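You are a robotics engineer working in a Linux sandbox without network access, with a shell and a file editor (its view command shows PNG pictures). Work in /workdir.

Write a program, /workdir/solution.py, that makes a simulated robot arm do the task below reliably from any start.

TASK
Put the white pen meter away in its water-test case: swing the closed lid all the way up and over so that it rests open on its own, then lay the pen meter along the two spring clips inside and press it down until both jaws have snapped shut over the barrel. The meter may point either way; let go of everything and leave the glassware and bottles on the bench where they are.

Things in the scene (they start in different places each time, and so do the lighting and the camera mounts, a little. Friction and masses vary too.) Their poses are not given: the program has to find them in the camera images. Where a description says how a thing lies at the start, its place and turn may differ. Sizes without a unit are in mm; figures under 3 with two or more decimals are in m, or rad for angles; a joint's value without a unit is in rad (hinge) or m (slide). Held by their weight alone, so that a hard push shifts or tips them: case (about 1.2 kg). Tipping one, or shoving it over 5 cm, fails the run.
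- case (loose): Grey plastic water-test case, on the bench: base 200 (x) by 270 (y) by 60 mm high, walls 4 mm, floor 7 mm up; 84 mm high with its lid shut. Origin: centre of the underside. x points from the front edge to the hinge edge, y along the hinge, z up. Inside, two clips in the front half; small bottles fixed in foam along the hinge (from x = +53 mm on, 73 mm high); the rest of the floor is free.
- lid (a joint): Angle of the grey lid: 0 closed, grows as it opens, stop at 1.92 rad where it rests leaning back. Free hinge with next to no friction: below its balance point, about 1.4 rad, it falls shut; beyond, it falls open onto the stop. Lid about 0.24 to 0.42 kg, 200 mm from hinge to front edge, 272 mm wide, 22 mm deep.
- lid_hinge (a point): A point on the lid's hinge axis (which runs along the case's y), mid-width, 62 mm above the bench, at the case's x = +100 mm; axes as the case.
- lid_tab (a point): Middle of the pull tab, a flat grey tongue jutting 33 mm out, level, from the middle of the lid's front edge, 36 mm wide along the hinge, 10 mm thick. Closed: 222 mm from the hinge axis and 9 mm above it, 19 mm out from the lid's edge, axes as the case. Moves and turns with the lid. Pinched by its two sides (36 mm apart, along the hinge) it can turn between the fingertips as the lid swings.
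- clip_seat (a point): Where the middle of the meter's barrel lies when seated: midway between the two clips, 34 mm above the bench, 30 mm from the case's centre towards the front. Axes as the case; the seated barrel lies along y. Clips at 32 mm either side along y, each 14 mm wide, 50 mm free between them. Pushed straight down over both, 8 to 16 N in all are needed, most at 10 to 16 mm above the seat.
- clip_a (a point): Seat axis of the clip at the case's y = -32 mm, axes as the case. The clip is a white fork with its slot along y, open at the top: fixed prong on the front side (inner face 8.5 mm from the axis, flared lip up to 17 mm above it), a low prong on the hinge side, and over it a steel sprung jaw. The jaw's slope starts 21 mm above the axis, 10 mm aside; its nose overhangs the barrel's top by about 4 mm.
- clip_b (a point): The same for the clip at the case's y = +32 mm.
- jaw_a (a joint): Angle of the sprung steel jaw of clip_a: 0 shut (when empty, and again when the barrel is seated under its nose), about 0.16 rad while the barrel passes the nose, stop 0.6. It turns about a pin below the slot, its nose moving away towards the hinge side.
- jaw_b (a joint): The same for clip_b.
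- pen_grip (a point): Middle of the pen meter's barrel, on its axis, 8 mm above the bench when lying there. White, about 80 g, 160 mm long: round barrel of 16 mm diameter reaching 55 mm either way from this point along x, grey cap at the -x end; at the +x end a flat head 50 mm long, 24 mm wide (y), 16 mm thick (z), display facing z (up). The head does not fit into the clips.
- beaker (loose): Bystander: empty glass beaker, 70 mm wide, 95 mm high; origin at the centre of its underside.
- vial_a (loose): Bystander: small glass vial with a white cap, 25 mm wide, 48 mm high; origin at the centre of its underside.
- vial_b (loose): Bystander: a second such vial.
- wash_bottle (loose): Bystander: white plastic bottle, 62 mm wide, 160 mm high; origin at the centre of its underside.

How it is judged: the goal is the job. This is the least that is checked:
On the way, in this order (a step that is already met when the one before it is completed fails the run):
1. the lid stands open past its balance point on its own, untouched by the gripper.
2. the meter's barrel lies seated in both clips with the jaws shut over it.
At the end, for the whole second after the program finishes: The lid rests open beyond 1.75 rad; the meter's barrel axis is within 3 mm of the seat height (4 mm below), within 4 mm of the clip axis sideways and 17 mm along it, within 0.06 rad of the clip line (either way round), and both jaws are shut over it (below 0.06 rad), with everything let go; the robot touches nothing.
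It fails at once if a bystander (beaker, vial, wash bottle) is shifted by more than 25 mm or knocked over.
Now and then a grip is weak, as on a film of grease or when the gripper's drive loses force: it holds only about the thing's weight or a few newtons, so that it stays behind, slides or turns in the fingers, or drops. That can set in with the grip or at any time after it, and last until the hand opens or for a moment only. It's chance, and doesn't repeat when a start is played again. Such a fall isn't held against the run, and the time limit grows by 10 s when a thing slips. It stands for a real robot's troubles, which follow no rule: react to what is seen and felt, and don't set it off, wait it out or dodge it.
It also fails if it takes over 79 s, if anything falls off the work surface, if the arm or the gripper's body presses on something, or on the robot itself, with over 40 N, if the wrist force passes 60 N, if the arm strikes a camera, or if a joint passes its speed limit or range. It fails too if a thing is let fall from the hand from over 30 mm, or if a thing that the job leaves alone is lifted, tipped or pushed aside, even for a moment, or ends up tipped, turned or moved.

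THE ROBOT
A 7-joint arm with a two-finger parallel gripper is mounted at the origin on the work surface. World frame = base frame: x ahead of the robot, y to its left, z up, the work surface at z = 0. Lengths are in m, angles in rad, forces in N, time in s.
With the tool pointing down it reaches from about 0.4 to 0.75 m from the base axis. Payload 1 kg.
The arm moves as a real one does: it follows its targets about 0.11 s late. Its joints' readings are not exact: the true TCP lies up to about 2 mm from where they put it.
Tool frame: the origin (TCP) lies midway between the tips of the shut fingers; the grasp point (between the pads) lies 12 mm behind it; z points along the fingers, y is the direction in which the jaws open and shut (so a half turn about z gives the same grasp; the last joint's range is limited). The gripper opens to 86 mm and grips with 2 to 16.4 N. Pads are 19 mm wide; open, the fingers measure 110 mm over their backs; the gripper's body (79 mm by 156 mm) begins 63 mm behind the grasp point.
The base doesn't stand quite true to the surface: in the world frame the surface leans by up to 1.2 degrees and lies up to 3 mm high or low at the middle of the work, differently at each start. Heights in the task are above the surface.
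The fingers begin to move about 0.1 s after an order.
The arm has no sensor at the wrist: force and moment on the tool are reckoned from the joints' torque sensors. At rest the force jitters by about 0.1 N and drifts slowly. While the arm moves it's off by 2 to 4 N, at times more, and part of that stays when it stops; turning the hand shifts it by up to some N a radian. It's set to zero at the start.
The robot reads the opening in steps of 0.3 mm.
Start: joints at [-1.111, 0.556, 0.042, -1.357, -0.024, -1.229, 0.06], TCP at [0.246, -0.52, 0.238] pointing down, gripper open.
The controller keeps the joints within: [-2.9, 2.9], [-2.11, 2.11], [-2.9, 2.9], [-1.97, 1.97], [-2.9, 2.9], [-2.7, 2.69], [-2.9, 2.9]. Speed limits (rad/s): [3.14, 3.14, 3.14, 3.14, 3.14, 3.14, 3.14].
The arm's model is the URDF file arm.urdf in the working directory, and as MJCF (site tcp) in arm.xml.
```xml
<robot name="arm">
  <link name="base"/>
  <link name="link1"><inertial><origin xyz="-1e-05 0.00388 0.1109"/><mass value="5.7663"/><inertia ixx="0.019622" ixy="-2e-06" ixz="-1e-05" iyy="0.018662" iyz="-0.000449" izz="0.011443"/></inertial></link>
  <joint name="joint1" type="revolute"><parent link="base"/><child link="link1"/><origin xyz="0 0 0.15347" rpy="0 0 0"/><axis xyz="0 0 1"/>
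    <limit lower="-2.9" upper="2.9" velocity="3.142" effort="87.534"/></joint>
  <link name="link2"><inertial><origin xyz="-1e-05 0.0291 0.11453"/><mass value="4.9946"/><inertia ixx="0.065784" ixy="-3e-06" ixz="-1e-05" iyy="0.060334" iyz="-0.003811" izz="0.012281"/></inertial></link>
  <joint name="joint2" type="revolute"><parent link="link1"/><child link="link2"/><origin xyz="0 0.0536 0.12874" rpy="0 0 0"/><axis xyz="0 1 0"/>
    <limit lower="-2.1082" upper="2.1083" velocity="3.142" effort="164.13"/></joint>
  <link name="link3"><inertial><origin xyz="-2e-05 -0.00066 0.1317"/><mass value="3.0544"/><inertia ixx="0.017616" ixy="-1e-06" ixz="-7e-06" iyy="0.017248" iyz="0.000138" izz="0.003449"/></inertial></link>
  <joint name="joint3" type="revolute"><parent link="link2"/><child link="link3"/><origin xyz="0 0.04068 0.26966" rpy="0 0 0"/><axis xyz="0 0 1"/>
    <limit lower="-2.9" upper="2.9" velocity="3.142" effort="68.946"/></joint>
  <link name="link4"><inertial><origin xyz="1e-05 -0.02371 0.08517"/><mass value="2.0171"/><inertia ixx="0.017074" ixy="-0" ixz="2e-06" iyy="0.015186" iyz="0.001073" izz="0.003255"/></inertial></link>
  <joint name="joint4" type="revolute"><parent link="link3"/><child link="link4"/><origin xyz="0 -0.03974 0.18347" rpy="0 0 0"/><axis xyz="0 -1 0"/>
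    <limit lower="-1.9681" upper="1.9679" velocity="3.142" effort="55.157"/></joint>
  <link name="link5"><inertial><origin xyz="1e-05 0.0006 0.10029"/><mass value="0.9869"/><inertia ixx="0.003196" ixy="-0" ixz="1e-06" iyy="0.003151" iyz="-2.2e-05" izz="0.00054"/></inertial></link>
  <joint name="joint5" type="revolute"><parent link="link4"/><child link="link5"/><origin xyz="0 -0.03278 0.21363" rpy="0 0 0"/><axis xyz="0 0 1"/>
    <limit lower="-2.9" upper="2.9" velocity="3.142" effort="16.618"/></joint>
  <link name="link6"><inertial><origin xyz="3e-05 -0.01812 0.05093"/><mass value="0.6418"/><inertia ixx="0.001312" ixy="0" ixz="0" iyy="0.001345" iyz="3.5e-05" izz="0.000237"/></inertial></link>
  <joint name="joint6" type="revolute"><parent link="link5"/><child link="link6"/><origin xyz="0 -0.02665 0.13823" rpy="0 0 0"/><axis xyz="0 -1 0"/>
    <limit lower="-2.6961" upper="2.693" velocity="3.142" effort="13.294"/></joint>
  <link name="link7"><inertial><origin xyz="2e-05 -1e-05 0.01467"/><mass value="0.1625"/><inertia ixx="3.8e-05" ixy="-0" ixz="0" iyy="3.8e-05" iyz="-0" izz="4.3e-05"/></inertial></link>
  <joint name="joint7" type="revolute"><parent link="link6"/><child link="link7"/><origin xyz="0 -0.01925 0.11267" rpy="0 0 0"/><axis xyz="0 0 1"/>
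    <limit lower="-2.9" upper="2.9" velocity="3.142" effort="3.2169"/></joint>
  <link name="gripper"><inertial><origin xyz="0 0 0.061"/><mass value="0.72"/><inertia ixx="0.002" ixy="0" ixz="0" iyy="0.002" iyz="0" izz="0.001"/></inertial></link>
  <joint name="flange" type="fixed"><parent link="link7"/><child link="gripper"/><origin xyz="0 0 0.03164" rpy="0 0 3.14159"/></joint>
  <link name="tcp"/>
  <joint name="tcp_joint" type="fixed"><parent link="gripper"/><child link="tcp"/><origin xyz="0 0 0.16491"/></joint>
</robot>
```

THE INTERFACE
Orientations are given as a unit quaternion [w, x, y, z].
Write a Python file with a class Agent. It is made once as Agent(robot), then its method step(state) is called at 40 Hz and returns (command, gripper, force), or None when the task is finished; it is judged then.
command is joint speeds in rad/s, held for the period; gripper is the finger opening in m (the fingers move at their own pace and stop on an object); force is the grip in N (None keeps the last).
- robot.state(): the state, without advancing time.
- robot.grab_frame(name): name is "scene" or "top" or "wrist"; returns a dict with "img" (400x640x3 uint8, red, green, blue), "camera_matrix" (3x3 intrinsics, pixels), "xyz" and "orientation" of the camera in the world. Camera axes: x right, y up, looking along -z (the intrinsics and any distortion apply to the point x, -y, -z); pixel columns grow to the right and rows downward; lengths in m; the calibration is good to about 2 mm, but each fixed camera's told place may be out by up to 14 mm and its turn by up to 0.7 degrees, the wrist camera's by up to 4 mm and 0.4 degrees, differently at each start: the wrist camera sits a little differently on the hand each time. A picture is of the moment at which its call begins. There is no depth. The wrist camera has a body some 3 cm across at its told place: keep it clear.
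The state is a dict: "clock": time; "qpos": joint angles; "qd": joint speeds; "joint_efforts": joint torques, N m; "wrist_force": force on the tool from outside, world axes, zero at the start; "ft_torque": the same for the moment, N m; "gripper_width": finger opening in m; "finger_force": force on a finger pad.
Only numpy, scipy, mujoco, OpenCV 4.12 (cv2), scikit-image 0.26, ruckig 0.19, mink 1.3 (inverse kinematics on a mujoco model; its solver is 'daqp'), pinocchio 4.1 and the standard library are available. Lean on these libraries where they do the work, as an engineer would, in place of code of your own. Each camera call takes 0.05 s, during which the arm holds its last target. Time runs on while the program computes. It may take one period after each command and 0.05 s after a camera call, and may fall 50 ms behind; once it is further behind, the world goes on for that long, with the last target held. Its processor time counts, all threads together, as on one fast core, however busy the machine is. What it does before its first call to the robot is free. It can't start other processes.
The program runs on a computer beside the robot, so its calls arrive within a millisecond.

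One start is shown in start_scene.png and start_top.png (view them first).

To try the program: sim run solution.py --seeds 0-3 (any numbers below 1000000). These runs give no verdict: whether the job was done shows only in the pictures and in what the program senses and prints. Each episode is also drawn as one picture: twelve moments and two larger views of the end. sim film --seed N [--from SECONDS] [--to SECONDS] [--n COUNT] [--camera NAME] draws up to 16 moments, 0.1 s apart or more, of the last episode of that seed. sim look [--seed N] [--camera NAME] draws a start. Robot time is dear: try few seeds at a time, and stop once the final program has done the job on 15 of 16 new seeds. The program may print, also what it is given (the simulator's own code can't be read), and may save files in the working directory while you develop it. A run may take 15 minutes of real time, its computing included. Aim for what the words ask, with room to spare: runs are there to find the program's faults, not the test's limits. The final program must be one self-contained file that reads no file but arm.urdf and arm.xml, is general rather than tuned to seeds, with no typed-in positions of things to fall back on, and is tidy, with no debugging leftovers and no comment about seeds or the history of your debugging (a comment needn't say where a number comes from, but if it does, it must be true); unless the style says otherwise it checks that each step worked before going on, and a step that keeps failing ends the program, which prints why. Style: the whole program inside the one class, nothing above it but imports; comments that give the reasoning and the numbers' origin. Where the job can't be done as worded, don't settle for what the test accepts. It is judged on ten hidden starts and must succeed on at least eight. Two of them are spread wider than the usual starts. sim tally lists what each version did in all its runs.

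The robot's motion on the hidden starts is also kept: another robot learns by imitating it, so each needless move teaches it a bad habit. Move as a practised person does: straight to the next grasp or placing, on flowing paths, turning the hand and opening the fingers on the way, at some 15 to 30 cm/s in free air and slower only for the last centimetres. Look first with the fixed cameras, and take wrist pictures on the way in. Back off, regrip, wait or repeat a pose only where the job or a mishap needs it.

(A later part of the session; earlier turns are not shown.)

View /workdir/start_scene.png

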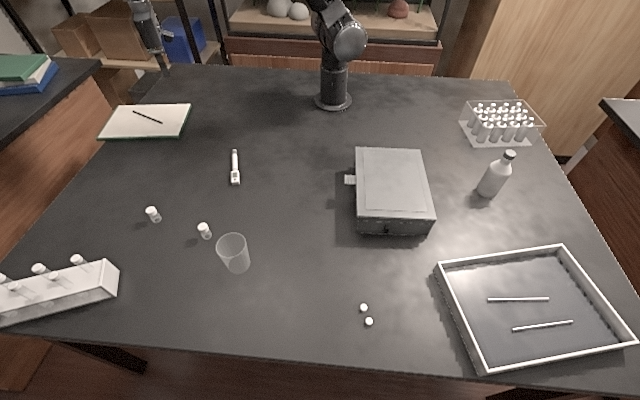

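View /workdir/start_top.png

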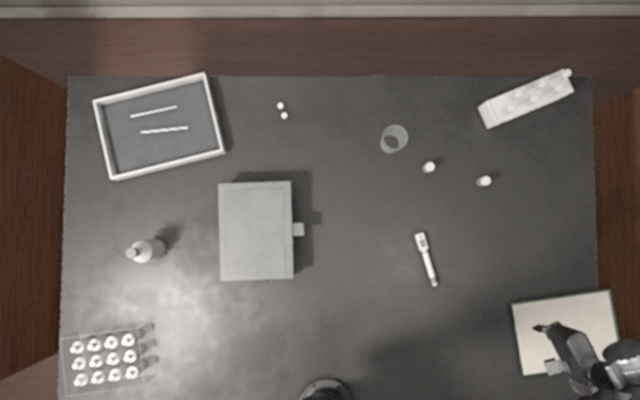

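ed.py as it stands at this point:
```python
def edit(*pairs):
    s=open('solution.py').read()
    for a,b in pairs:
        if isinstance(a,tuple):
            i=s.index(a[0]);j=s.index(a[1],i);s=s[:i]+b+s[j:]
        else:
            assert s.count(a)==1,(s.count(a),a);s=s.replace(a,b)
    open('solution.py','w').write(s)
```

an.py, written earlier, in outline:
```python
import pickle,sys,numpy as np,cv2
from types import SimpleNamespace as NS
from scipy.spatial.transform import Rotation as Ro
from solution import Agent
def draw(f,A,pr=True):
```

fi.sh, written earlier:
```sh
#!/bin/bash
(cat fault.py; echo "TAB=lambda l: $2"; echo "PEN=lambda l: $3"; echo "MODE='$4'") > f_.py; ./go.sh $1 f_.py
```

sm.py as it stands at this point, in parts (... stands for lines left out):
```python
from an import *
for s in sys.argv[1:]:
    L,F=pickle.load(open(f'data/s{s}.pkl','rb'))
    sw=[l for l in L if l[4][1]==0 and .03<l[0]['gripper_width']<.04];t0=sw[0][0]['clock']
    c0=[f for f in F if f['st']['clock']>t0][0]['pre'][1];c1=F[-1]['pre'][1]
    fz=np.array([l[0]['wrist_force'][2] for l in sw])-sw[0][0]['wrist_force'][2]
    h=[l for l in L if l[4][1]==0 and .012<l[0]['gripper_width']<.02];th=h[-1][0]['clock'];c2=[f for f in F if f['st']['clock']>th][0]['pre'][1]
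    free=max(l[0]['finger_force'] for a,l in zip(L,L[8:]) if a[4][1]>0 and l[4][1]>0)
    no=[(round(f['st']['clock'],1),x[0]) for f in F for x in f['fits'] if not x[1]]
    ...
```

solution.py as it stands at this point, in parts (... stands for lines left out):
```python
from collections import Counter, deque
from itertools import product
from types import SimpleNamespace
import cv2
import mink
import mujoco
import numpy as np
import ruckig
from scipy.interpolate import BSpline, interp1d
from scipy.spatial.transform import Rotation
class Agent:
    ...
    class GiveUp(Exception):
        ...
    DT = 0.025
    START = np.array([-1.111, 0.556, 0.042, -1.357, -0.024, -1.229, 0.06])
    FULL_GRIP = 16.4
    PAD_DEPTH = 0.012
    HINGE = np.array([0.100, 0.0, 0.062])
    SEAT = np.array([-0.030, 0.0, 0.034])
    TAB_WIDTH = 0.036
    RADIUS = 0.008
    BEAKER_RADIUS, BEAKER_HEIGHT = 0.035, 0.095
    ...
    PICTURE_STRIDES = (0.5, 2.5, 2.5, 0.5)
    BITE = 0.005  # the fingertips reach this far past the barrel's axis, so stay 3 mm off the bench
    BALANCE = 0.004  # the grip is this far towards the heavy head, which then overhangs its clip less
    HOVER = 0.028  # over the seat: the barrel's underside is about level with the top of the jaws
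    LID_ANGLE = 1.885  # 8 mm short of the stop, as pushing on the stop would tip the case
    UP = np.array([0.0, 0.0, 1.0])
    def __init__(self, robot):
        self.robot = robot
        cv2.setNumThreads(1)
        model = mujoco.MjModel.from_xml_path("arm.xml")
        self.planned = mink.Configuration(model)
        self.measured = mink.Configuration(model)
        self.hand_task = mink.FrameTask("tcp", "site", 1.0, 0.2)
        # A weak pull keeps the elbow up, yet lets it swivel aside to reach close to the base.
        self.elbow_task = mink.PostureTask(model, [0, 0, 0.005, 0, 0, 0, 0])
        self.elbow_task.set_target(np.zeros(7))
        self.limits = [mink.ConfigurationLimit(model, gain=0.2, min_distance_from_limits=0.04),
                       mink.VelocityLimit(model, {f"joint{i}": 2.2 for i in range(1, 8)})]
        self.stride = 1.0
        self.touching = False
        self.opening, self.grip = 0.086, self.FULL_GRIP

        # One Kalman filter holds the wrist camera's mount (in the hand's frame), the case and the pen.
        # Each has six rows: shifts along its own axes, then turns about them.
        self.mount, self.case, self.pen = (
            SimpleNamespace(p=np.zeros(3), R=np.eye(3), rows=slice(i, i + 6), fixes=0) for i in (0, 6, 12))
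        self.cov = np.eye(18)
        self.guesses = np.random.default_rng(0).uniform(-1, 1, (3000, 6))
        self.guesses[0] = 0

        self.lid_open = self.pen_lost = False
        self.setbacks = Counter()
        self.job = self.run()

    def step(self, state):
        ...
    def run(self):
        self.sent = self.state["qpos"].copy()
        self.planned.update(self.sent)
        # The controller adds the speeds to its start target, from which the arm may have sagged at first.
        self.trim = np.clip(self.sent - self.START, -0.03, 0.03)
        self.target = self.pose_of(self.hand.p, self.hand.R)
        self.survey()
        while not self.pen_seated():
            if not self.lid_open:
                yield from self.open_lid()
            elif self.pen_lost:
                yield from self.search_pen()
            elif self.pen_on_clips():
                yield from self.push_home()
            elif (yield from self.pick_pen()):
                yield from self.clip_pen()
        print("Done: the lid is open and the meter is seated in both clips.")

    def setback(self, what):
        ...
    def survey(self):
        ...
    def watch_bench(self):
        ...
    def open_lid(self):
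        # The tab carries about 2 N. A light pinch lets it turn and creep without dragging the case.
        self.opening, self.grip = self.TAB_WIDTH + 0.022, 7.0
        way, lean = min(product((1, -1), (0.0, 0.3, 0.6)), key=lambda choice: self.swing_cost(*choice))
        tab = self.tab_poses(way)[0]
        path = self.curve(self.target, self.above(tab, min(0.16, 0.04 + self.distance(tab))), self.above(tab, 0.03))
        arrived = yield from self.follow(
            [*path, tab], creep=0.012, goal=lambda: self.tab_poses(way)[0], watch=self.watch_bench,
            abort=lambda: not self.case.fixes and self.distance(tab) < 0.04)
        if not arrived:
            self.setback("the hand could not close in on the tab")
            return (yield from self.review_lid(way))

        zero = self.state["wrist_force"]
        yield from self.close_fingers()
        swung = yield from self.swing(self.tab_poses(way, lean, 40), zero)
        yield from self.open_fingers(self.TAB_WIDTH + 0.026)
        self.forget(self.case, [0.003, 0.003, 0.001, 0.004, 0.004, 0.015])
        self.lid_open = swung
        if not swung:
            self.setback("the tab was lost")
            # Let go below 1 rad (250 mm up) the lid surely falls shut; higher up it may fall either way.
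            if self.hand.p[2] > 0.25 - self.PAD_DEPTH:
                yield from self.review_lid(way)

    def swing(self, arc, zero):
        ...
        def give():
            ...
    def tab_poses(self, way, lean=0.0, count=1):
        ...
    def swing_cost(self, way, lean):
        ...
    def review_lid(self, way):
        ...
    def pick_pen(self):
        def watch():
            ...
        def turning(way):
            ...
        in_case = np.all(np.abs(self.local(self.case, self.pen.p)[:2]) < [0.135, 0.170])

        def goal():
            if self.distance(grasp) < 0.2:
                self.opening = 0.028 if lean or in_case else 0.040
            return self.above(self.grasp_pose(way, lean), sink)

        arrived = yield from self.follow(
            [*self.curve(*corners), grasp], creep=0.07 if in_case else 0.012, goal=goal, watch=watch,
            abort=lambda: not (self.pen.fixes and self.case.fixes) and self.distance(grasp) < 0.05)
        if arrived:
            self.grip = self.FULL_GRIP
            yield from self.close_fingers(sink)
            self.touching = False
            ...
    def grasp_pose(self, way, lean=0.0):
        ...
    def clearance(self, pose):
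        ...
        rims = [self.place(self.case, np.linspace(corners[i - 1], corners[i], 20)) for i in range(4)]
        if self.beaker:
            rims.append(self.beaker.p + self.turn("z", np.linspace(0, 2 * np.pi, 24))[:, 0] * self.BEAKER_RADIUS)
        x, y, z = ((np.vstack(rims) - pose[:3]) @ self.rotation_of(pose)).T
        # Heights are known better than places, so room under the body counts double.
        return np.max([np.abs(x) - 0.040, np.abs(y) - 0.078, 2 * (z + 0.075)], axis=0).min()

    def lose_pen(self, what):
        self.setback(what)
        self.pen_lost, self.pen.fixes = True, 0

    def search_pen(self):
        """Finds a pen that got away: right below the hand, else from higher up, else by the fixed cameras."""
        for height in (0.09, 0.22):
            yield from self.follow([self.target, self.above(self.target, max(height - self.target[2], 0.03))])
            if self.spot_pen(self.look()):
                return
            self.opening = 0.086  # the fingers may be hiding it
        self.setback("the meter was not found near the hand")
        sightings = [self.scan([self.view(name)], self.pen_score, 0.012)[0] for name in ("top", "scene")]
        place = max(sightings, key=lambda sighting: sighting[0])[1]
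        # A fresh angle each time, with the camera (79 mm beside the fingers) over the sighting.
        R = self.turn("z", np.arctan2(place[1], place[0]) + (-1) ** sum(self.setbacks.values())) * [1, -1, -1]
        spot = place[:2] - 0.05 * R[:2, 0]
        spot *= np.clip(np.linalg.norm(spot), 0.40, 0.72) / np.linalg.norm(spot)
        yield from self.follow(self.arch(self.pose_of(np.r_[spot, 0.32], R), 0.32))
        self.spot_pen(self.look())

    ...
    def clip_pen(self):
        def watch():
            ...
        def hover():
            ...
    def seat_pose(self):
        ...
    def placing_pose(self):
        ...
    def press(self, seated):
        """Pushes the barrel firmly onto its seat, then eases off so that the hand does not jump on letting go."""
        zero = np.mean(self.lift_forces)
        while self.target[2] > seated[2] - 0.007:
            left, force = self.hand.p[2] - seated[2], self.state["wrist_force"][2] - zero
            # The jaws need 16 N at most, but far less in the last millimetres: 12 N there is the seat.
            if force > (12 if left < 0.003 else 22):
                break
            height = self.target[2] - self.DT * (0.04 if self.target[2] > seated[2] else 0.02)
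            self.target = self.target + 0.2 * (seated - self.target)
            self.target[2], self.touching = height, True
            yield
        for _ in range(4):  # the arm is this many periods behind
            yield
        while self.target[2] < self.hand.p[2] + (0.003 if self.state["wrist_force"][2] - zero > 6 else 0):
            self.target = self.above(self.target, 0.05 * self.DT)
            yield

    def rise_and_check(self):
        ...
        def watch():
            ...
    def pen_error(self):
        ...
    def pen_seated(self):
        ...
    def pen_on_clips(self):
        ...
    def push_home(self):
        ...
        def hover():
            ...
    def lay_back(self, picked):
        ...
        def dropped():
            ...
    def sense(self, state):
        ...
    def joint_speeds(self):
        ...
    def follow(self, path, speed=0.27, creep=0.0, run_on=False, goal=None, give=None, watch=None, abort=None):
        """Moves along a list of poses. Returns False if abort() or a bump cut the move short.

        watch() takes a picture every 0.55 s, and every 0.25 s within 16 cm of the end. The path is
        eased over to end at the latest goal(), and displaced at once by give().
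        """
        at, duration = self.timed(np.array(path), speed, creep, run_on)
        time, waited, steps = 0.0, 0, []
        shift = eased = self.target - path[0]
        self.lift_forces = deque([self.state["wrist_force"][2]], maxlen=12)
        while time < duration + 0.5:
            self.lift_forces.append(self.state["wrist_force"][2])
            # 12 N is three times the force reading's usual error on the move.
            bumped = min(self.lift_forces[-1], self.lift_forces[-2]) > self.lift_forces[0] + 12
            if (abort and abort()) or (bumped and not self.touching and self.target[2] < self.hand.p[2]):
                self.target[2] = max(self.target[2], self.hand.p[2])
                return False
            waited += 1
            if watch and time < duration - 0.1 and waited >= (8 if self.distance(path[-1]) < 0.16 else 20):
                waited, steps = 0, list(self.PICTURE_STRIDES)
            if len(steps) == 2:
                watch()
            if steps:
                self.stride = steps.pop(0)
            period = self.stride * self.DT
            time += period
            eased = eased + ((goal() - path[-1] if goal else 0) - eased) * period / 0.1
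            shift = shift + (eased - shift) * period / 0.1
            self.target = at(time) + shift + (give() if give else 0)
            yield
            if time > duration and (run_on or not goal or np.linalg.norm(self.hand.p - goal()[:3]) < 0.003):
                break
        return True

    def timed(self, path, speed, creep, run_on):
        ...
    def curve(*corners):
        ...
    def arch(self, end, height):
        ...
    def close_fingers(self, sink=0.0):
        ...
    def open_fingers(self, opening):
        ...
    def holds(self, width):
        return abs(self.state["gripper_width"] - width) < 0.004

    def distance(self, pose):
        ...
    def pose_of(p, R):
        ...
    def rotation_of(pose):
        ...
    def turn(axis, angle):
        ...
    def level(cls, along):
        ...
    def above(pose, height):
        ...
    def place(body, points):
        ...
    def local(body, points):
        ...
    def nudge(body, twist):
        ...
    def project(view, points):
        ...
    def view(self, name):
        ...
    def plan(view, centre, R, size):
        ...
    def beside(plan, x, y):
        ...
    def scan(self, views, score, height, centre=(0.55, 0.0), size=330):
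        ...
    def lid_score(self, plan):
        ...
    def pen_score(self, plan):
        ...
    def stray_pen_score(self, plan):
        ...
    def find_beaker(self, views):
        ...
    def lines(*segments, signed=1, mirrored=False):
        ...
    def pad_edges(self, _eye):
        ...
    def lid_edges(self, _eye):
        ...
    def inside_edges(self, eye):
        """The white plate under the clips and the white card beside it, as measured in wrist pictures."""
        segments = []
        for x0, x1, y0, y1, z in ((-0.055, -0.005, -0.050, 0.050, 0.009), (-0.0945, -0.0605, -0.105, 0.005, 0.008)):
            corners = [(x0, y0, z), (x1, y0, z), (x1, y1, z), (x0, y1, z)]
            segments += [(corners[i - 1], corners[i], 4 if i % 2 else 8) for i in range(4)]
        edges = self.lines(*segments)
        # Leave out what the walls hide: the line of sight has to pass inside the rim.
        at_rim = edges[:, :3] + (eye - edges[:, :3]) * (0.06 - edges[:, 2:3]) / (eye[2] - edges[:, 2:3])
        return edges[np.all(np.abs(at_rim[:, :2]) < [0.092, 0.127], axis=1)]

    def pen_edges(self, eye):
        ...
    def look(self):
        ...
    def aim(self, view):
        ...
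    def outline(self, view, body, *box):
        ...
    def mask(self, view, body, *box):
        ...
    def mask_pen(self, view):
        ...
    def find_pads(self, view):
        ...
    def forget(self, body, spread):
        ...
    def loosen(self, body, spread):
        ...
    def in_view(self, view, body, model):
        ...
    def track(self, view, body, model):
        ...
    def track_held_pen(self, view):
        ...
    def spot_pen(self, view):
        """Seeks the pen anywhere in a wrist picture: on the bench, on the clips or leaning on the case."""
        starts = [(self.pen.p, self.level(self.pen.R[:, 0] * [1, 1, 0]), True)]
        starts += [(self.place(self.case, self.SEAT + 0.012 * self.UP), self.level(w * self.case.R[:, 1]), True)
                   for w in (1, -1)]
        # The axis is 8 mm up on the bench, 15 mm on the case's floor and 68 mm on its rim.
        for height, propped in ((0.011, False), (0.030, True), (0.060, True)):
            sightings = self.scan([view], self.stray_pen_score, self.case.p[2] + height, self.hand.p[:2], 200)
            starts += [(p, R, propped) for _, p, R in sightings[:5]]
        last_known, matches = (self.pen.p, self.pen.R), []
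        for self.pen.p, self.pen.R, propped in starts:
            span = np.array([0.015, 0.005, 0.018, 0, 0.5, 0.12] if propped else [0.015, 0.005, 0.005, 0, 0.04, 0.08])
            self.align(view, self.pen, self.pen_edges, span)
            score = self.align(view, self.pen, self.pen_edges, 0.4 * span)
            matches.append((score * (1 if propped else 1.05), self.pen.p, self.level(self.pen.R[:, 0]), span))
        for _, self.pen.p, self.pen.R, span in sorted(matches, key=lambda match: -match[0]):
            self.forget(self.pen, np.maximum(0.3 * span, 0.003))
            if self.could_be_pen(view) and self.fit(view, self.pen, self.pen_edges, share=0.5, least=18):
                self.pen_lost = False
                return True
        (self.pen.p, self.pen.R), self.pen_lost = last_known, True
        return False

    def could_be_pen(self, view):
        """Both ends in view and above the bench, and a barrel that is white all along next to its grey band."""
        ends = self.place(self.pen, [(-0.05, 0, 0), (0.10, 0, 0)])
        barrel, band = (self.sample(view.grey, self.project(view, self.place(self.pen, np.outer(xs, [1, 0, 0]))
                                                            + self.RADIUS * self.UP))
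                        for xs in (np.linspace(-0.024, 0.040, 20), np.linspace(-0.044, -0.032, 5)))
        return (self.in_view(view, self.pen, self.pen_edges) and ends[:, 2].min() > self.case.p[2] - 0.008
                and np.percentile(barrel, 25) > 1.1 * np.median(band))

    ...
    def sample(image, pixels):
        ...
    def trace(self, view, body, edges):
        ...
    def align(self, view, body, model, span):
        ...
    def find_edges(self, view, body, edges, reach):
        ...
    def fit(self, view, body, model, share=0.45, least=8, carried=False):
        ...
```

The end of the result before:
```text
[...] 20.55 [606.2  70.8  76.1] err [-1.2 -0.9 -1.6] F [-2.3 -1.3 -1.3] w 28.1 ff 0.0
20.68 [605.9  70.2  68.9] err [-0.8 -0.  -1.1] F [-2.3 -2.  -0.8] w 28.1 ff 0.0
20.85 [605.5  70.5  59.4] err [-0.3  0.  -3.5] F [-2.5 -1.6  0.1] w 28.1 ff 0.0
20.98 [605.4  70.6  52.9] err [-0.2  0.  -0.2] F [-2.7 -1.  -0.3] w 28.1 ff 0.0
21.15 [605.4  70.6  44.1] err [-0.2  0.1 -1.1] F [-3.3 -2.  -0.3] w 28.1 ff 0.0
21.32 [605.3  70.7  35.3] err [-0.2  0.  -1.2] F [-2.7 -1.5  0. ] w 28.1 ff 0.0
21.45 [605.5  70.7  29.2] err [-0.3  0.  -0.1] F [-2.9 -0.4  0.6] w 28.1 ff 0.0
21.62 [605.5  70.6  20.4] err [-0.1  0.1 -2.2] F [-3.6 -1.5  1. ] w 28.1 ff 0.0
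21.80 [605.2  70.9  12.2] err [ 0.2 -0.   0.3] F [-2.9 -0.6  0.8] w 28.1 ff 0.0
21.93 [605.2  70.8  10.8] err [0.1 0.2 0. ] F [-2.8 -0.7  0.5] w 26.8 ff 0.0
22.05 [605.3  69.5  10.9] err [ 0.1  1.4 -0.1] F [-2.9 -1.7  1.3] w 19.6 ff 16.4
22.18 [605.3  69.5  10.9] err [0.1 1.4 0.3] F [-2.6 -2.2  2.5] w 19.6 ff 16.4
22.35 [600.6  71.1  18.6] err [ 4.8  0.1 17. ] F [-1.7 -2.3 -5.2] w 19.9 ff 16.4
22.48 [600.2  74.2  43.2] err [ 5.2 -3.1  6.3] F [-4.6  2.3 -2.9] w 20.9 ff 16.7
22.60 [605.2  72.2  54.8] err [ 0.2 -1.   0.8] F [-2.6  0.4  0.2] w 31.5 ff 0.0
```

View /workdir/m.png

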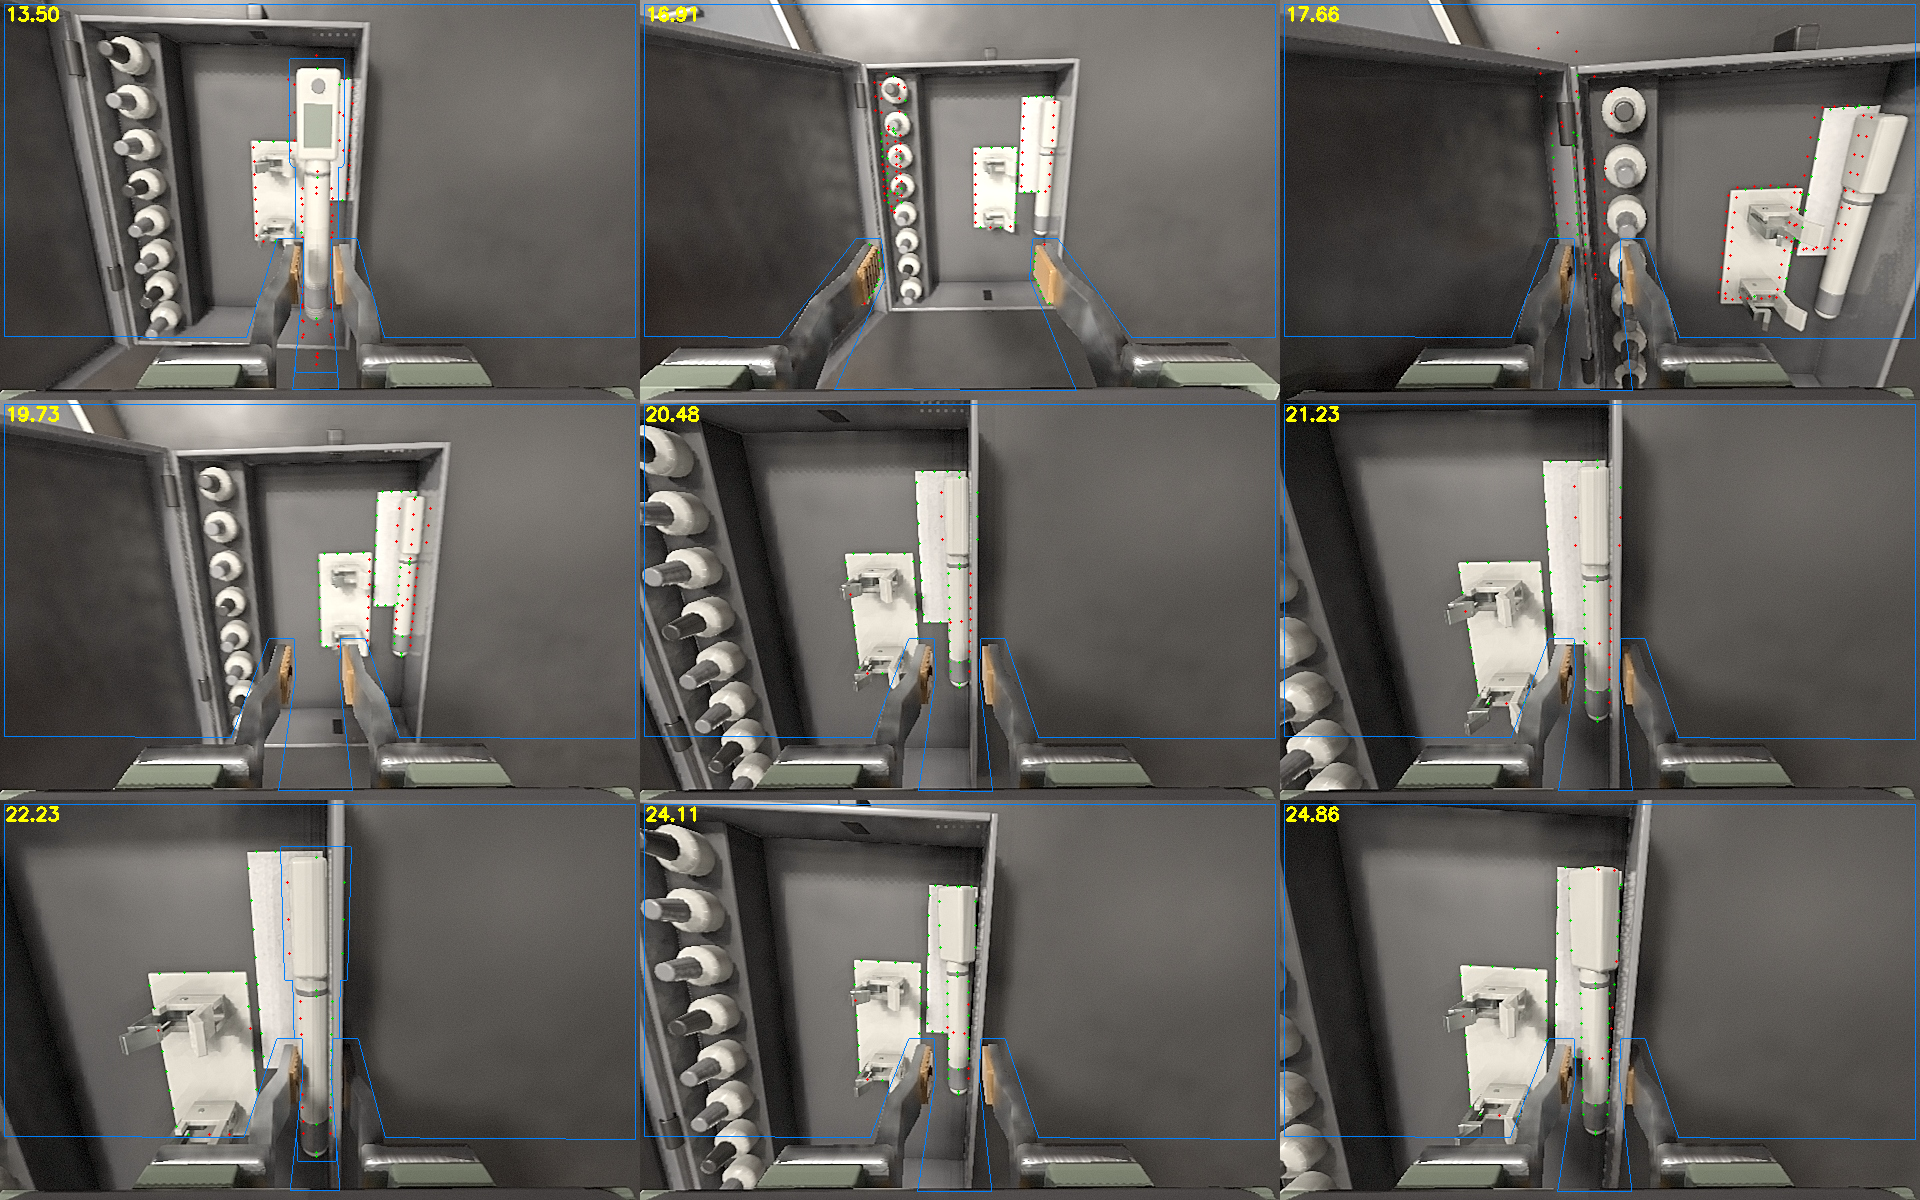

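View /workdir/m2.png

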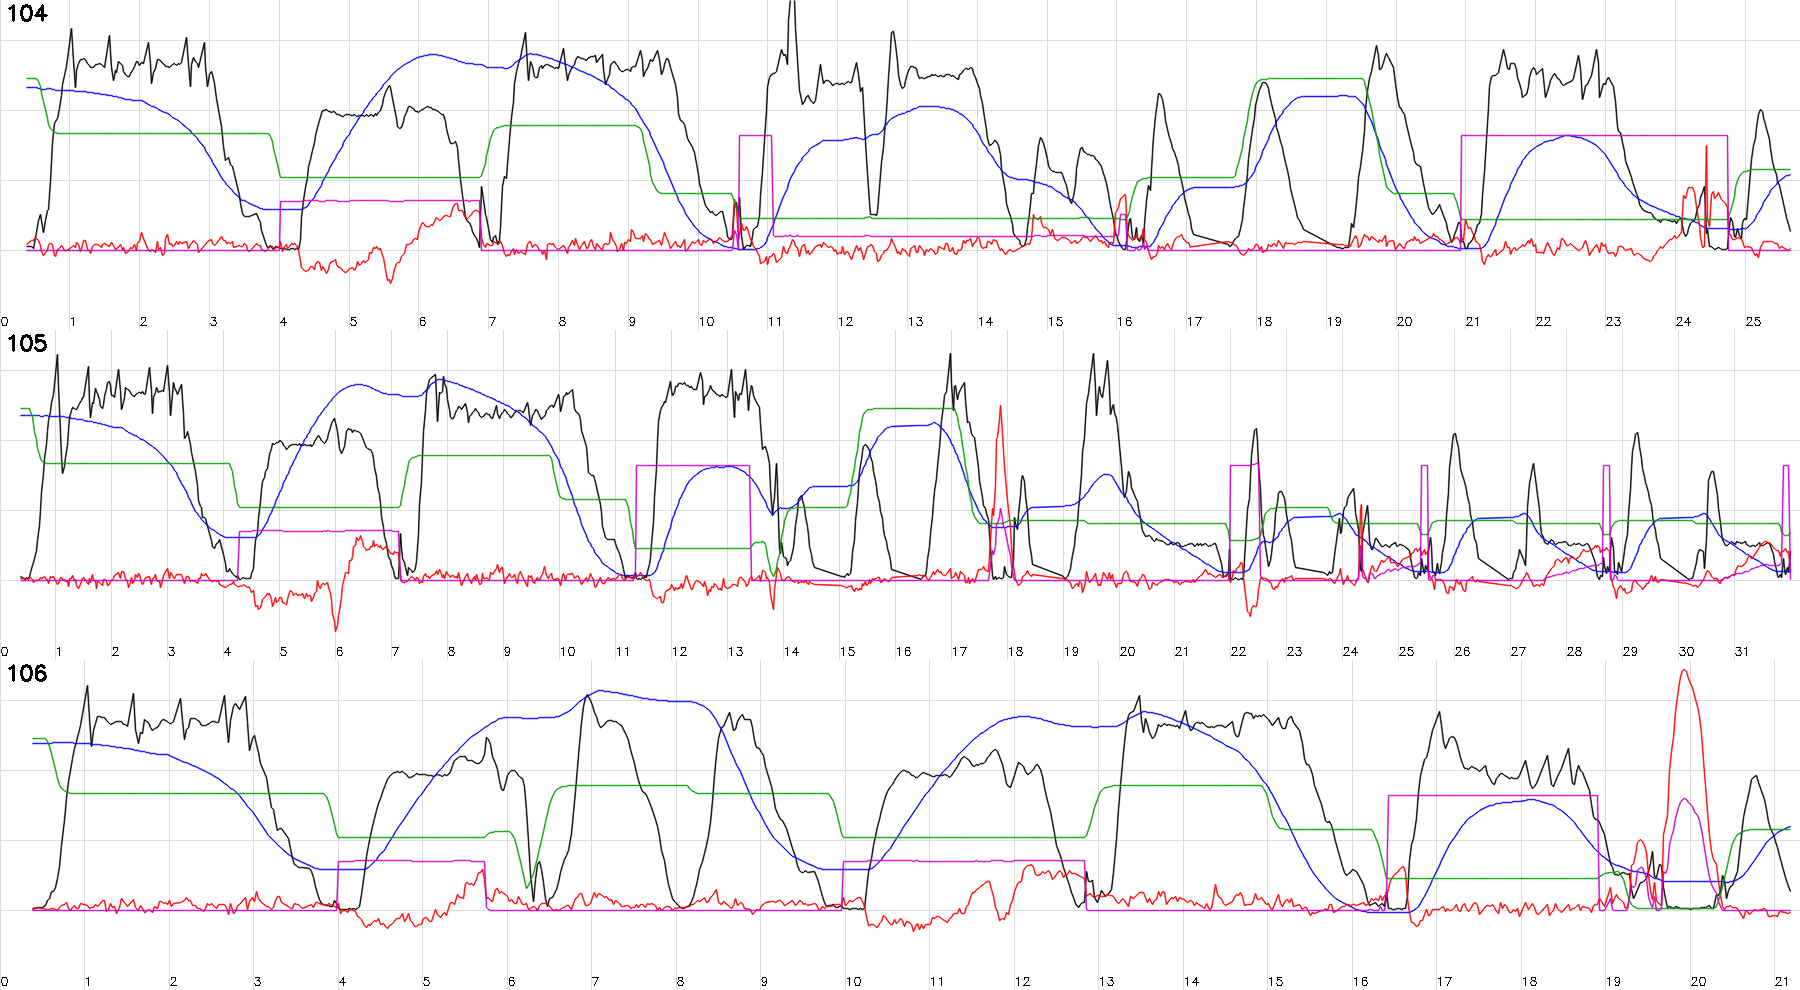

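```bash
cd /workdir; python - <<'E'
from ed import edit
edit(
('''            elif (yield from self.pick_pen()):''','''            elif self.pen.fixes and self.wall_gap()[0] < 0.020:
                yield from self.draw_from_wall()
            elif (yield from self.pick_pen()):'''),
("self.opening = 0.028 if lean or in_case else 0.040","self.opening = 0.022 if self.wall_gap()[0] < 0.028 else 0.028 if lean or in_case else 0.040"),
("    def lose_pen(self, what):\n        self.setback(what)\n",'''    def wall_gap(self):
        """Distance from the pen's grip to the nearest wall of the case, and the way straight off that wall."""
        grip = self.local(self.case, self.pen.p)
        if grip[2] > 0.03:  # propped up, so not lying along a wall's foot
            return np.inf, self.UP
        half = np.array([0.098, 0.133, 0])  # to the middle of the 4 mm walls
        nearest = [np.where(np.arange(3) == i, w * half, np.clip(grip, -half, half)) for i in (0, 1) for w in (1, -1)]
        away = min((grip * [1, 1, 0] - point for point in nearest), key=np.linalg.norm)
        return np.linalg.norm(away) - 0.002, self.case.R @ away / np.linalg.norm(away)

    def draw_from_wall(self):
        """No finger fits behind a pen that fell against a wall: the shut fingertips draw it out from on top."""
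        def watch():
            view = self.look()
            self.track(view, self.pen, self.pen_edges)
            self.track(view, self.case, self.inside_edges)

        def hover():
            gap, away = self.wall_gap()
            along = np.cross(away, self.UP)
            R = self.level(along * np.sign(along @ self.hand.R[:, 0])) * [1, -1, -1]
            # A shut finger reaches 10 mm from the TCP.
            return self.pose_of(self.pen.p + max(0.012 - gap, 0) * away + (self.RADIUS + 0.004) * self.UP, R)

        self.opening = 0.0
        if (yield from self.follow(self.arch(hover(), max(self.target[2], 0.14)), creep=0.05, goal=hover, watch=watch)):
            gap, away = self.wall_gap()
            zero, lowest = self.state["wrist_force"][2], self.target[2] - 0.010
            self.touching = True
            while self.state["wrist_force"][2] < zero + 2 and self.target[2] > lowest:
                self.target = self.above(self.target, -0.012 * self.DT)
                yield
            # 26 mm from the front wall it lies midway between wall and clips.
            yield from self.follow([self.target, self.target + np.r_[(0.026 - gap) * away, 0, 0, 0]], speed=0.05)
            self.touching = False
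        self.lose_pen("the meter lay too close to a wall to be gripped")

    def lose_pen(self, what):
        self.setback(what)
        self.loosen(self.case, [0.002, 0.002, 0, 0, 0, 0.01])  # the mishap may have nudged it
'''),
('''            if self.spot_pen(self.look()):
                return
            self.opening = 0.086  # the fingers may be hiding it
''','''            if self.state["gripper_width"] > 0.02 and self.spot_pen(self.look()):
                return
            self.opening = 0.086  # the fingers may be hiding it
'''),
("(0.04 if self.target[2] > seated[2] else 0.02)","(0.04 if self.target[2] > seated[2] and force < 12 else 0.02)"),
("            eased = eased + ((goal() - path[-1] if goal else 0) - eased) * period / 0.1\n","            correction = ((goal() - path[-1] if goal else 0) - eased) / 0.1\n            eased = eased + np.clip(correction, -self.CORRECTION_RATE, self.CORRECTION_RATE) * period\n"),
("    BITE = ","    CORRECTION_RATE = np.array([0.08] * 3 + [0.6] * 3)  # small beside the speed of travel, so no swerve shows\n\n    BITE = "),
("abs(self.state[\"gripper_width\"] - width) < 0.004","abs(self.state[\"gripper_width\"] - width) < 0.003"),
("sightings[:5]]","sightings[:4 if propped else 8]]"),
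(('        """Both ends in view and above',"        barrel, band"),'''        """Both ends in view and above the bench, and a barrel that is white all along next to its grey band."""
        ends = self.place(self.pen, [(-0.05, 0, 0), (0.10, 0, 0)])
        # The row of white bottles along the hinge looks much like a pen, and would hide one behind it.
        x, y, _ = self.at_rim(self.local(self.case, self.pen.p), self.local(self.case, view.p))
        if 0.05 < x < 0.11 and abs(y) < 0.135 and self.pen.p[2] < 0.07:
            return False
'''),
('''        at_rim = edges[:, :3] + (eye - edges[:, :3]) * (0.06 - edges[:, 2:3]) / (eye[2] - edges[:, 2:3])
        return edges[np.all(np.abs(at_rim[:, :2]) < [0.092, 0.127], axis=1)]
''','''        return edges[np.all(np.abs(self.at_rim(edges[:, :3], eye)[:, :2]) < [0.092, 0.127], axis=1)]

    @staticmethod
    def at_rim(points, eye):
        """Where the lines of sight to the points pass the height of the case's rim."""
        return points + (eye - points) * (0.06 - points[..., 2:]) / (eye[2] - points[..., 2:])
'''),
)
E
cat > t16.py <<'E'
from an import *
import time
for s,ids in ((105,(26,27,32,44)),(104,(22,23)),(103,None)):
    F=pickle.load(open(f'data/s{s}.pkl','rb'))[1]
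    for i in ids or [i for i,f in enumerate(F) if 15.7<f['st']['clock']<16.8]:
        f=F[i]
        class Rb:
            def state(s):return f['st']
            def grab_frame(s,n):return dict(img=f['rgb'],camera_matrix=f['K'],xyz=f['p'],orientation=Ro.from_matrix(f['R']*[1,-1,-1]).as_quat(scalar_first=True))
        A=Agent(Rb());A.cov=f['cov'].copy();A.opening=f['opening']
        for b,x in zip((A.mount,A.case,A.pen),f['pre']):b.p,b.R,b.fixes=x
        t=time.time();v=A.look();r=A.spot_pen(v);print(s,i,r,A.pen.p*1e3,Ro.from_matrix(A.pen.R).as_euler('ZYX',degrees=True),round(time.time()-t,2))
t=time.time();A.align(v,A.case,A.lid_edges,[.03,.03,0,0,0,.08]);print(time.time()-t)
E
python t16.py;  ./fi.sh 105 "False" "l[0]>-.13" drop
```

```text
105 26 False [605.   91.9 139. ] [-2.6 17.9  0.3] 0.52
105 27 False [605.   91.9 139. ] [-2.6 17.9  0.3] 0.53
105 32 True [598.1  68.1  15.6] [-5.5  1.1  0. ] 0.52
105 44 True [602.   72.4  16.7] [-1.8 -0.8  0. ] 0.54
104 22 False [603.4 -70.7 160.8] [-44.4   1.1   7.5] 0.54
104 23 True [ 565.5 -271.5    5.3] [-82.8   0.9   0. ] 0.52
103 27 True [ 578.6 -249.3    5.4] [-58.    0.7  -0. ] 0.51
0.01764082908630371
seed 105: ran (54.68 s, 5.33 s of it while the program computed)
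  peaks (forces smoothed over 0.04 s; joint_speed as a share of its limit): {'wrist_N': 15.85, 'joint_speed': 0.82}
  printed:
    At 12.1 s the meter slipped in the fingers.
    inject pen 16.5667
    At 17.1 s the meter slipped in the fingers.
    At 22.9 s the meter lay too close to a wall to be gripped.
    At 28.9 s the meter lay too close to a wall to be gripped.
    At 30.8 s the meter was not found near the hand.
    At 38.0 s the fingers missed the barrel.
    At 43.3 s the fingers missed the barrel.
    At 47.2 s the fingers missed the barrel.
    Giving up: the fingers missed the barrel, four times
    pen-seat [374.  505.8  34. ] [0.244 0.962 0.123] fixes 2 beaker None
    log 32f6eee7
seed 105 drawn, picture: /workdir/pics/film_31_105.png
1 run
```

```bash
cd /workdir; python an.py 105 l 11.4 12.2 4; python an.py 105 l 21.6 23 4; python an.py 105 l 28 29 4; python - <<'E'
from an import *
A=Agent(None);F=pickle.load(open('data/s105.pkl','rb'))[1];im=[]
for i,(f,g) in enumerate(zip(F,F[1:])):
    t=f['st']['clock']
    if 17<t<38 and g['st']['clock']-t>.7:
        a,s=draw(f,A);print(i,s[:400]);im.append(a)
sheet(im[:12])
E
cp data/s105.pkl data/s9105.pkl
```

View /workdir/m.png

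```text
11.40 [ 535.5 -278.8    6. ] err [ 1.4 -0.5  0.4] F [-2.7 -2.3  0.8] w 15.6 ff 16.4
11.50 [ 535.7 -278.9    6. ] err [ 1.2 -0.5  0.5] F [-3.  -2.1 -0.1] w 15.6 ff 16.4
11.60 [ 535.1 -278.4    6.9] err [ 1.7 -1.   2.9] F [-2.3 -2.4  0.2] w 15.6 ff 10.8
11.70 [ 532.7 -276.9   14.7] err [ 4.2 -2.5  5.8] F [-3.5 -1.6 -1.9] w 15.6 ff 10.7
11.80 [ 535.3 -278.6   36.2] err [ 1.6 -0.8  2.9] F [-3.4 -1.6 -1.8] w 15.6 ff 10.7
11.90 [ 536.3 -278.5   61.6] err [0.8 0.7 2.6] F [-4.4 -1.3 -0. ] w 3.2 ff 0.0
12.00 [ 540.6 -276.9   74.9] err [-3.1  1.4 -0.8] F [-2.1 -0.4  0.9] w 5.0 ff 0.0
12.10 [ 537.2 -275.2   72.8] err [ 0.4 -0.3  1.3] F [-3.4 -0.6 -1.4] w 20.9 ff 0.0
12.20 [ 538.3 -276.1   74.7] err [-0.7  0.6 -0.5] F [-3.  -1.6 -0.1] w 33.7 ff 0.0
21.60 [604.5  74.8  40.2] err [-0.1  0.  -0.1] F [-3.  -1.3  0.8] w 0.5 ff 0.0
21.75 [604.2  74.8  32.9] err [ 0.1  0.  -1.7] F [-2.8 -0.8  0.4] w 0.5 ff 0.0
21.85 [603.9  74.8  29.9] err [0.4 0.  0.1] F [-2.9 -0.8  0.4] w 0.5 ff 0.0
21.95 [604.7  74.7  29.8] err [-0.4  0.  -0.2] F [-3.1 -0.7  0.8] w 0.5 ff 0.0
22.05 [604.8  74.8  28.9] err [-0.5 -0.  -0.5] F [-2.8 -1.1  0.6] w 0.5 ff 0.0
22.15 [604.5  74.8  27.5] err [-0.1 -0.  -0.3] F [-2.5 -0.8  0.8] w 0.5 ff 0.0
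22.25 [604.4  74.8  26.2] err [-0.  -0.  -0.1] F [-1.7 -0.7  1.2] w 0.5 ff 0.0
22.35 [604.5  74.8  25. ] err [-0.1  0.  -0.1] F [-2.  -0.9  0.9] w 0.5 ff 0.0
22.45 [604.5  74.7  24. ] err [-0.2  0.1 -0.3] F [-2.6 -0.8  3.2] w 0.5 ff 1.1
22.55 [604.6  74.8  23.7] err [-0.2  0.  -1.3] F [-3.5 -0.2  5.7] w 0.5 ff 2.3
22.65 [604.6  74.7  23.6] err [-0.2  1.1 -1.2] F [-4.1  0.2  7.3] w 0.5 ff 3.0
22.75 [604.6  75.1  23.5] err [ 0.1  4.9 -1.1] F [-4.  -1.5  9. ] w 0.5 ff 4.1
22.85 [604.7  77.2  23.8] err [ 0.4  7.8 -1.4] F [-5.6 -3.1 11.5] w 0.5 ff 5.6
22.95 [604.8  81.4  24.4] err [ 0.6  7.7 -2. ] F [-6.9 -2.7 13.6] w 0.5 ff 6.7
28.02 [604.9  74.7  28.3] err [-0.1  0.  -0.2] F [-4.  -0.8  0.7] w 0.5 ff 0.0
28.12 [604.9  74.7  27.1] err [-0.1  0.1 -0.1] F [-4.  -0.9  0.4] w 0.5 ff 0.0
28.22 [604.9  74.7  25.9] err [-0.1  0.1 -0.1] F [-4.1 -1.   0.4] w 0.5 ff 0.0
28.32 [604.9  74.7  24.7] err [-0.1  0.1 -0.1] F [-4.1 -0.6  0.7] w 0.5 ff 0.0
28.42 [604.9  74.6  24.1] err [-0.2  0.1 -0.8] F [-4.9 -0.8  3.2] w 0.5 ff 1.4
28.52 [605.1  74.6  24. ] err [-0.3  0.3 -1.2] F [-5.  -0.8  5.2] w 0.5 ff 2.3
28.62 [605.   74.6  23.8] err [-0.1  2.9 -1.1] F [-5.2 -0.9  7.2] w 0.5 ff 3.5
28.72 [605.1  75.5  23.8] err [ 0.2  6.9 -1.1] F [-5.1 -4.3 10.1] w 0.5 ff 4.8
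28.82 [605.2  79.4  24.4] err [ 0.5  8.  -1.7] F [-5.3 -4.1 11.7] w 0.5 ff 6.2
28.92 [605.5  86.7  24.4] err [ 0.5  4.2 -1.6] F [-5.3  0.5  9.4] w 0.5 ff 5.5
31 17.69 wrist z145 m[  80.4    1.9 -144.4] | pad ok 18/18 | pen NO 6/26,4/6,4/6 [619.6 127.6  64.8] [-178.5   29.3    0. ] | pen NO 8/26,0/6,4/6 [618.7 121.7  77.5] [ -3.9 -25.1   0. ]
32 19.06 wrist z220 m[  80.4    1.9 -144.4] | pad ok 17/18 | pen ok 15/26,6/6,6/6 [604.3  73.6  18.4] [-1.1 -0.7 -0. ]
39 21.60 wrist z40 m[  80.4    2.  -144.4] | case ok 12/13,30/32 [611.7 158.5   1.6] [85.9 -0.1  0.6]
40 24.88 wrist z219 m[  80.3    2.  -144.4] | pad ok 17/18 | pen ok 14/26,6/6,6/6 [604.3  72.4  20.3] [-1.5 -2.1  0. ]
47 27.32 wrist z43 m[  80.3    1.9 -144.4] | case ok 12/13,23/24 [611.6 158.5   1.4] [85.9  0.1  0.8]
50 31.34 scene z220 m[  80.3    1.9 -144.4]
51 34.27 wrist z321 m[  80.3    1.9 -144.4] | pad ok 14/18 | pen ok 11/23,4/6,4/6 [146.5 603.2  31.8] [135.9  -2.8   0.1]
58 37.36 wrist z32 m[  80.2    1.9 -144.4] | pad NO 8/18 | pen NO 3/24,0/6,0/4 [146.4 603.2  31.8] [135.9  -2.8   0.1] | pen NO 5/26,2/6,4/6 [171.  576.4  30. ] [132.9  -2.8   0.2]
```

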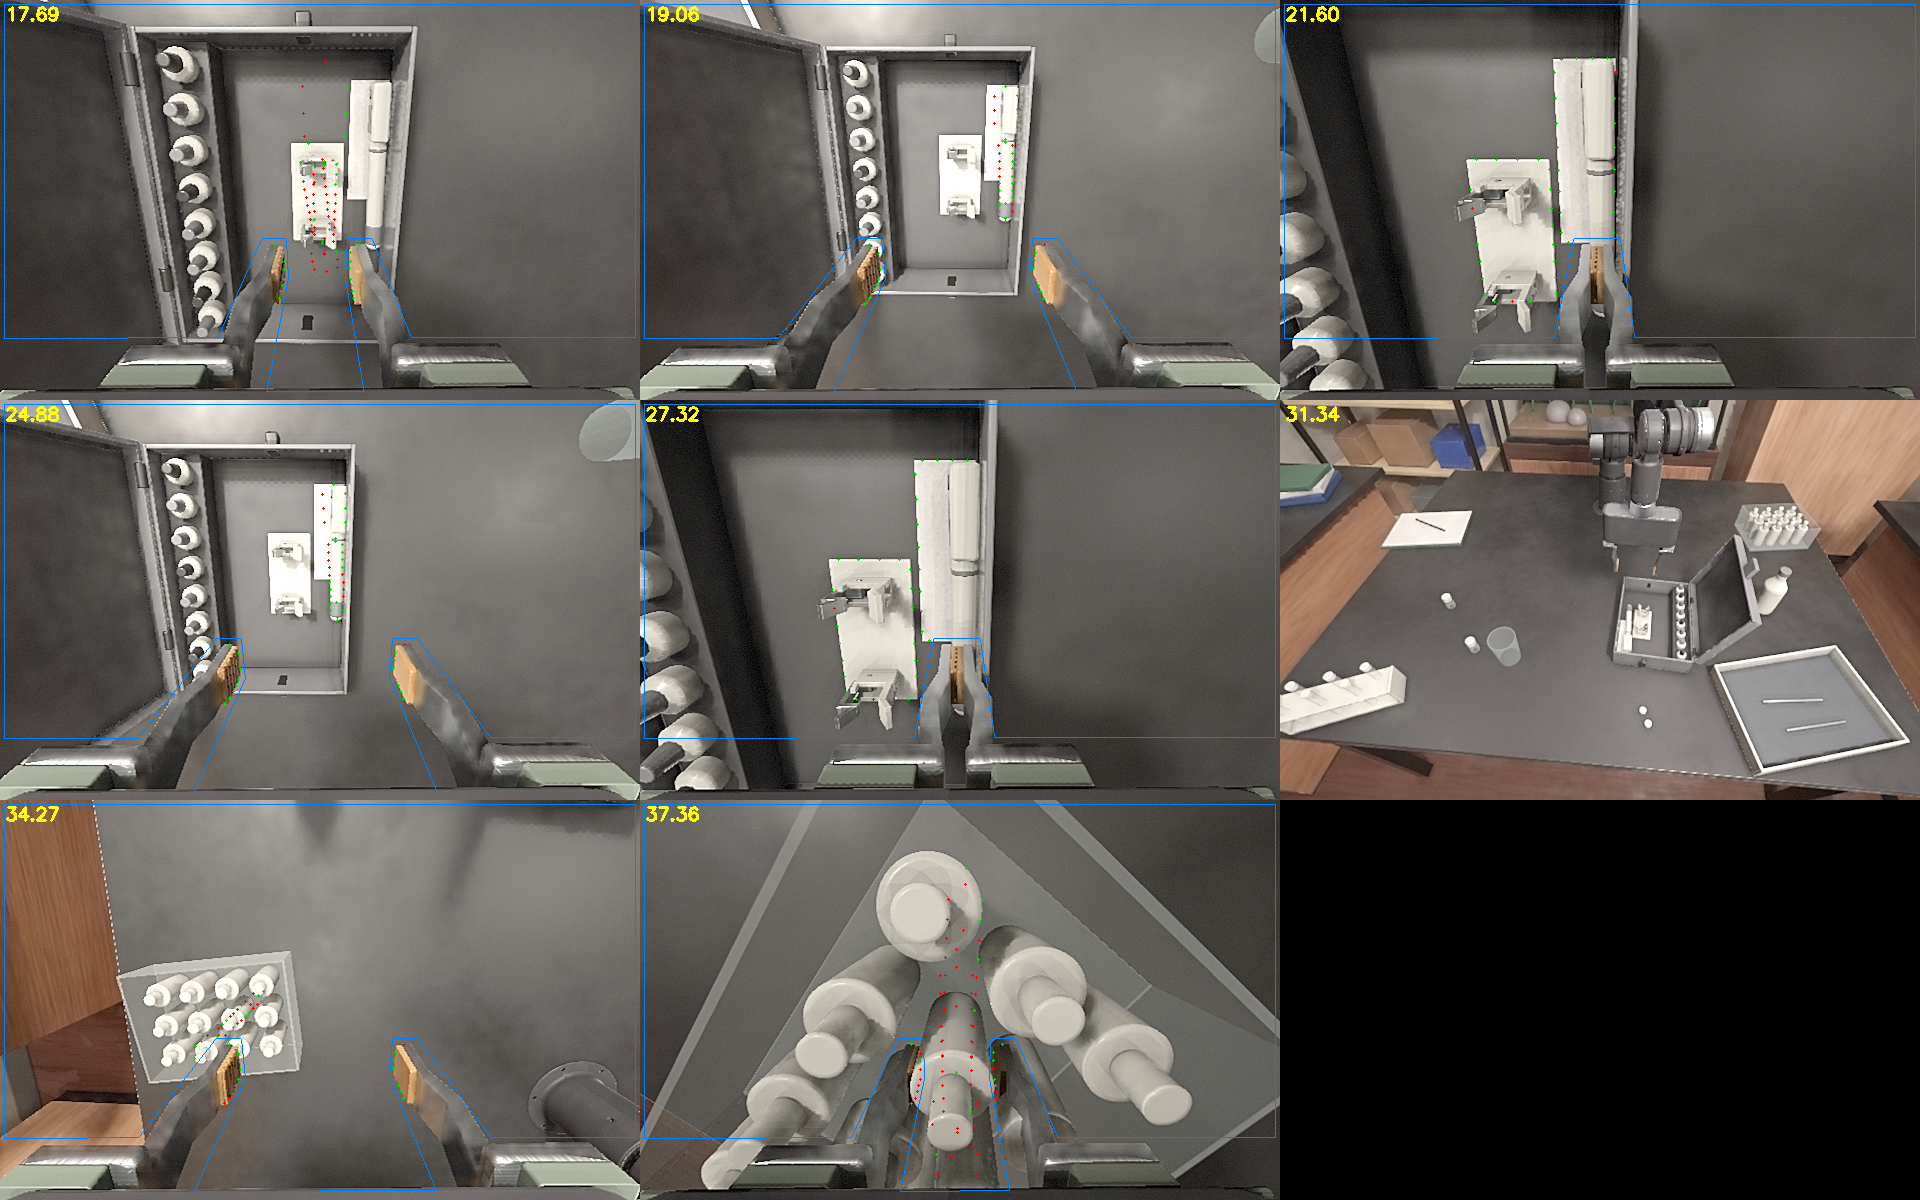

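```bash
cd /workdir; python - <<'E'
from ed import edit
edit(
("the shut fingertips draw it out from on top.","one pad hooks its shoulder and draws it out."),
(("            along = np.cross(away, self.UP)\n","            gap, away = self.wall_gap()\n            zero"),'''            along = np.cross(away, self.UP)
            way = np.sign(along @ self.hand.R[:, 0])
            # The fingertip's back, 19 mm from the TCP, all but touches the wall; a lean keeps the knuckle off it.
            return self.pose_of(self.pen.p + (0.0195 - gap) * away + 0.009 * self.UP,
                                self.level(way * along) @ self.turn("x", np.pi - 0.15 * way))

        self.opening = 0.024
        inward = np.r_[0.012 * self.wall_gap()[1], 0, 0, 0]
        path = [*self.arch(self.above(hover(), 0.05) + inward, max(self.target[2], 0.12)), hover()]
        if (yield from self.follow(path, creep=0.04, goal=hover, watch=watch)):
'''),
("            yield from self.follow([self.target, self.target + np.r_[(0.026 - gap) * away, 0, 0, 0]], speed=0.05)\n","            end = self.target + np.r_[(0.027 - gap) * away, 0, 0, 0]\n            yield from self.follow([self.target, end], speed=0.04, goal=lambda: end)\n"),
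("# 26 mm from the front wall","# About 27 mm from the front wall"),
(('        """Finds a pen that got away',"        R = self.turn(\"z\", np.arctan2(place"),'''        """Finds a pen that got away: from just above, else from higher up and at a fresh angle each time."""
        def goal():
            if self.hand.p[2] > 0.065:  # clear of the vials and the rim, the fingers can open out of the way
                self.opening = 0.086
            return lookout

        lookout = self.above(self.target, max(0.13 - self.target[2], 0.04))
        yield from self.follow([self.target, lookout], goal=goal)
        if self.spot_pen(self.look()):
            return
        self.setback("the meter was not found below the hand")
        # The top camera is believed only above 12.5, as its clutter scores up to 12.
        score, place, _ = self.scan([self.view("top")], self.pen_score, 0.012)[0]
        if score < 12.5:
            place = self.pen.p
'''),
("np.r_[spot, 0.32], R), 0.32))","np.r_[spot, 0.26], R), 0.26))"),
("share=0.5, least=18","share=0.62, least=20"),
("-2.8, 2.8","-2.5, 2.5"),('": 2.2 for','": 2.0 for'),
('''        arrived = yield from self.follow(
            [*self.curve(*corners)''','''        fixes = self.pen.fixes
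        arrived = yield from self.follow(
            [*self.curve(*corners)'''),
("not (self.pen.fixes and self.case.fixes) and self.distance(grasp) < 0.05","not (self.pen.fixes > fixes and self.case.fixes) and self.distance(grasp) < 0.015"),
)
E
./fi.sh 105 "False" "l[0]>-.13" drop;  ./fi.sh 107 "False" "l[0]>-.19" drop
```

```text
seed 105: ran (31.54 s, 1.67 s of it while the program computed)
  peaks (forces smoothed over 0.04 s; joint_speed as a share of its limit): {'wrist_N': 17.06, 'joint_speed': 0.4}
  printed:
    inject pen 13.225
    At 13.8 s the meter slipped in the fingers.
    At 18.2 s the meter lay too close to a wall to be gripped.
    At 22.2 s the meter lay too close to a wall to be gripped.
    Done: the lid is open and the meter is seated in both clips.
    pen-seat [-0.5  3.5  1.3] [0.003 1.    0.003] fixes 4 beaker None
    log b7778123
seed 105 drawn, picture: /workdir/pics/film_32_105.png
1 run
seed 107: ran (21.32 s, 0.75 s of it while the program computed)
  peaks (forces smoothed over 0.04 s; joint_speed as a share of its limit): {'wrist_N': 21.5, 'joint_speed': 0.29}
  printed:
    inject pen 11.475
    At 12.0 s the meter slipped in the fingers.
    Done: the lid is open and the meter is seated in both clips.
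    pen-seat [ 0.4  4.9 -0.2] [0.002 1.    0.017] fixes 4 beaker None
    log f87f1bb4
seed 107 drawn, picture: /workdir/pics/film_33_107.png
1 run
```

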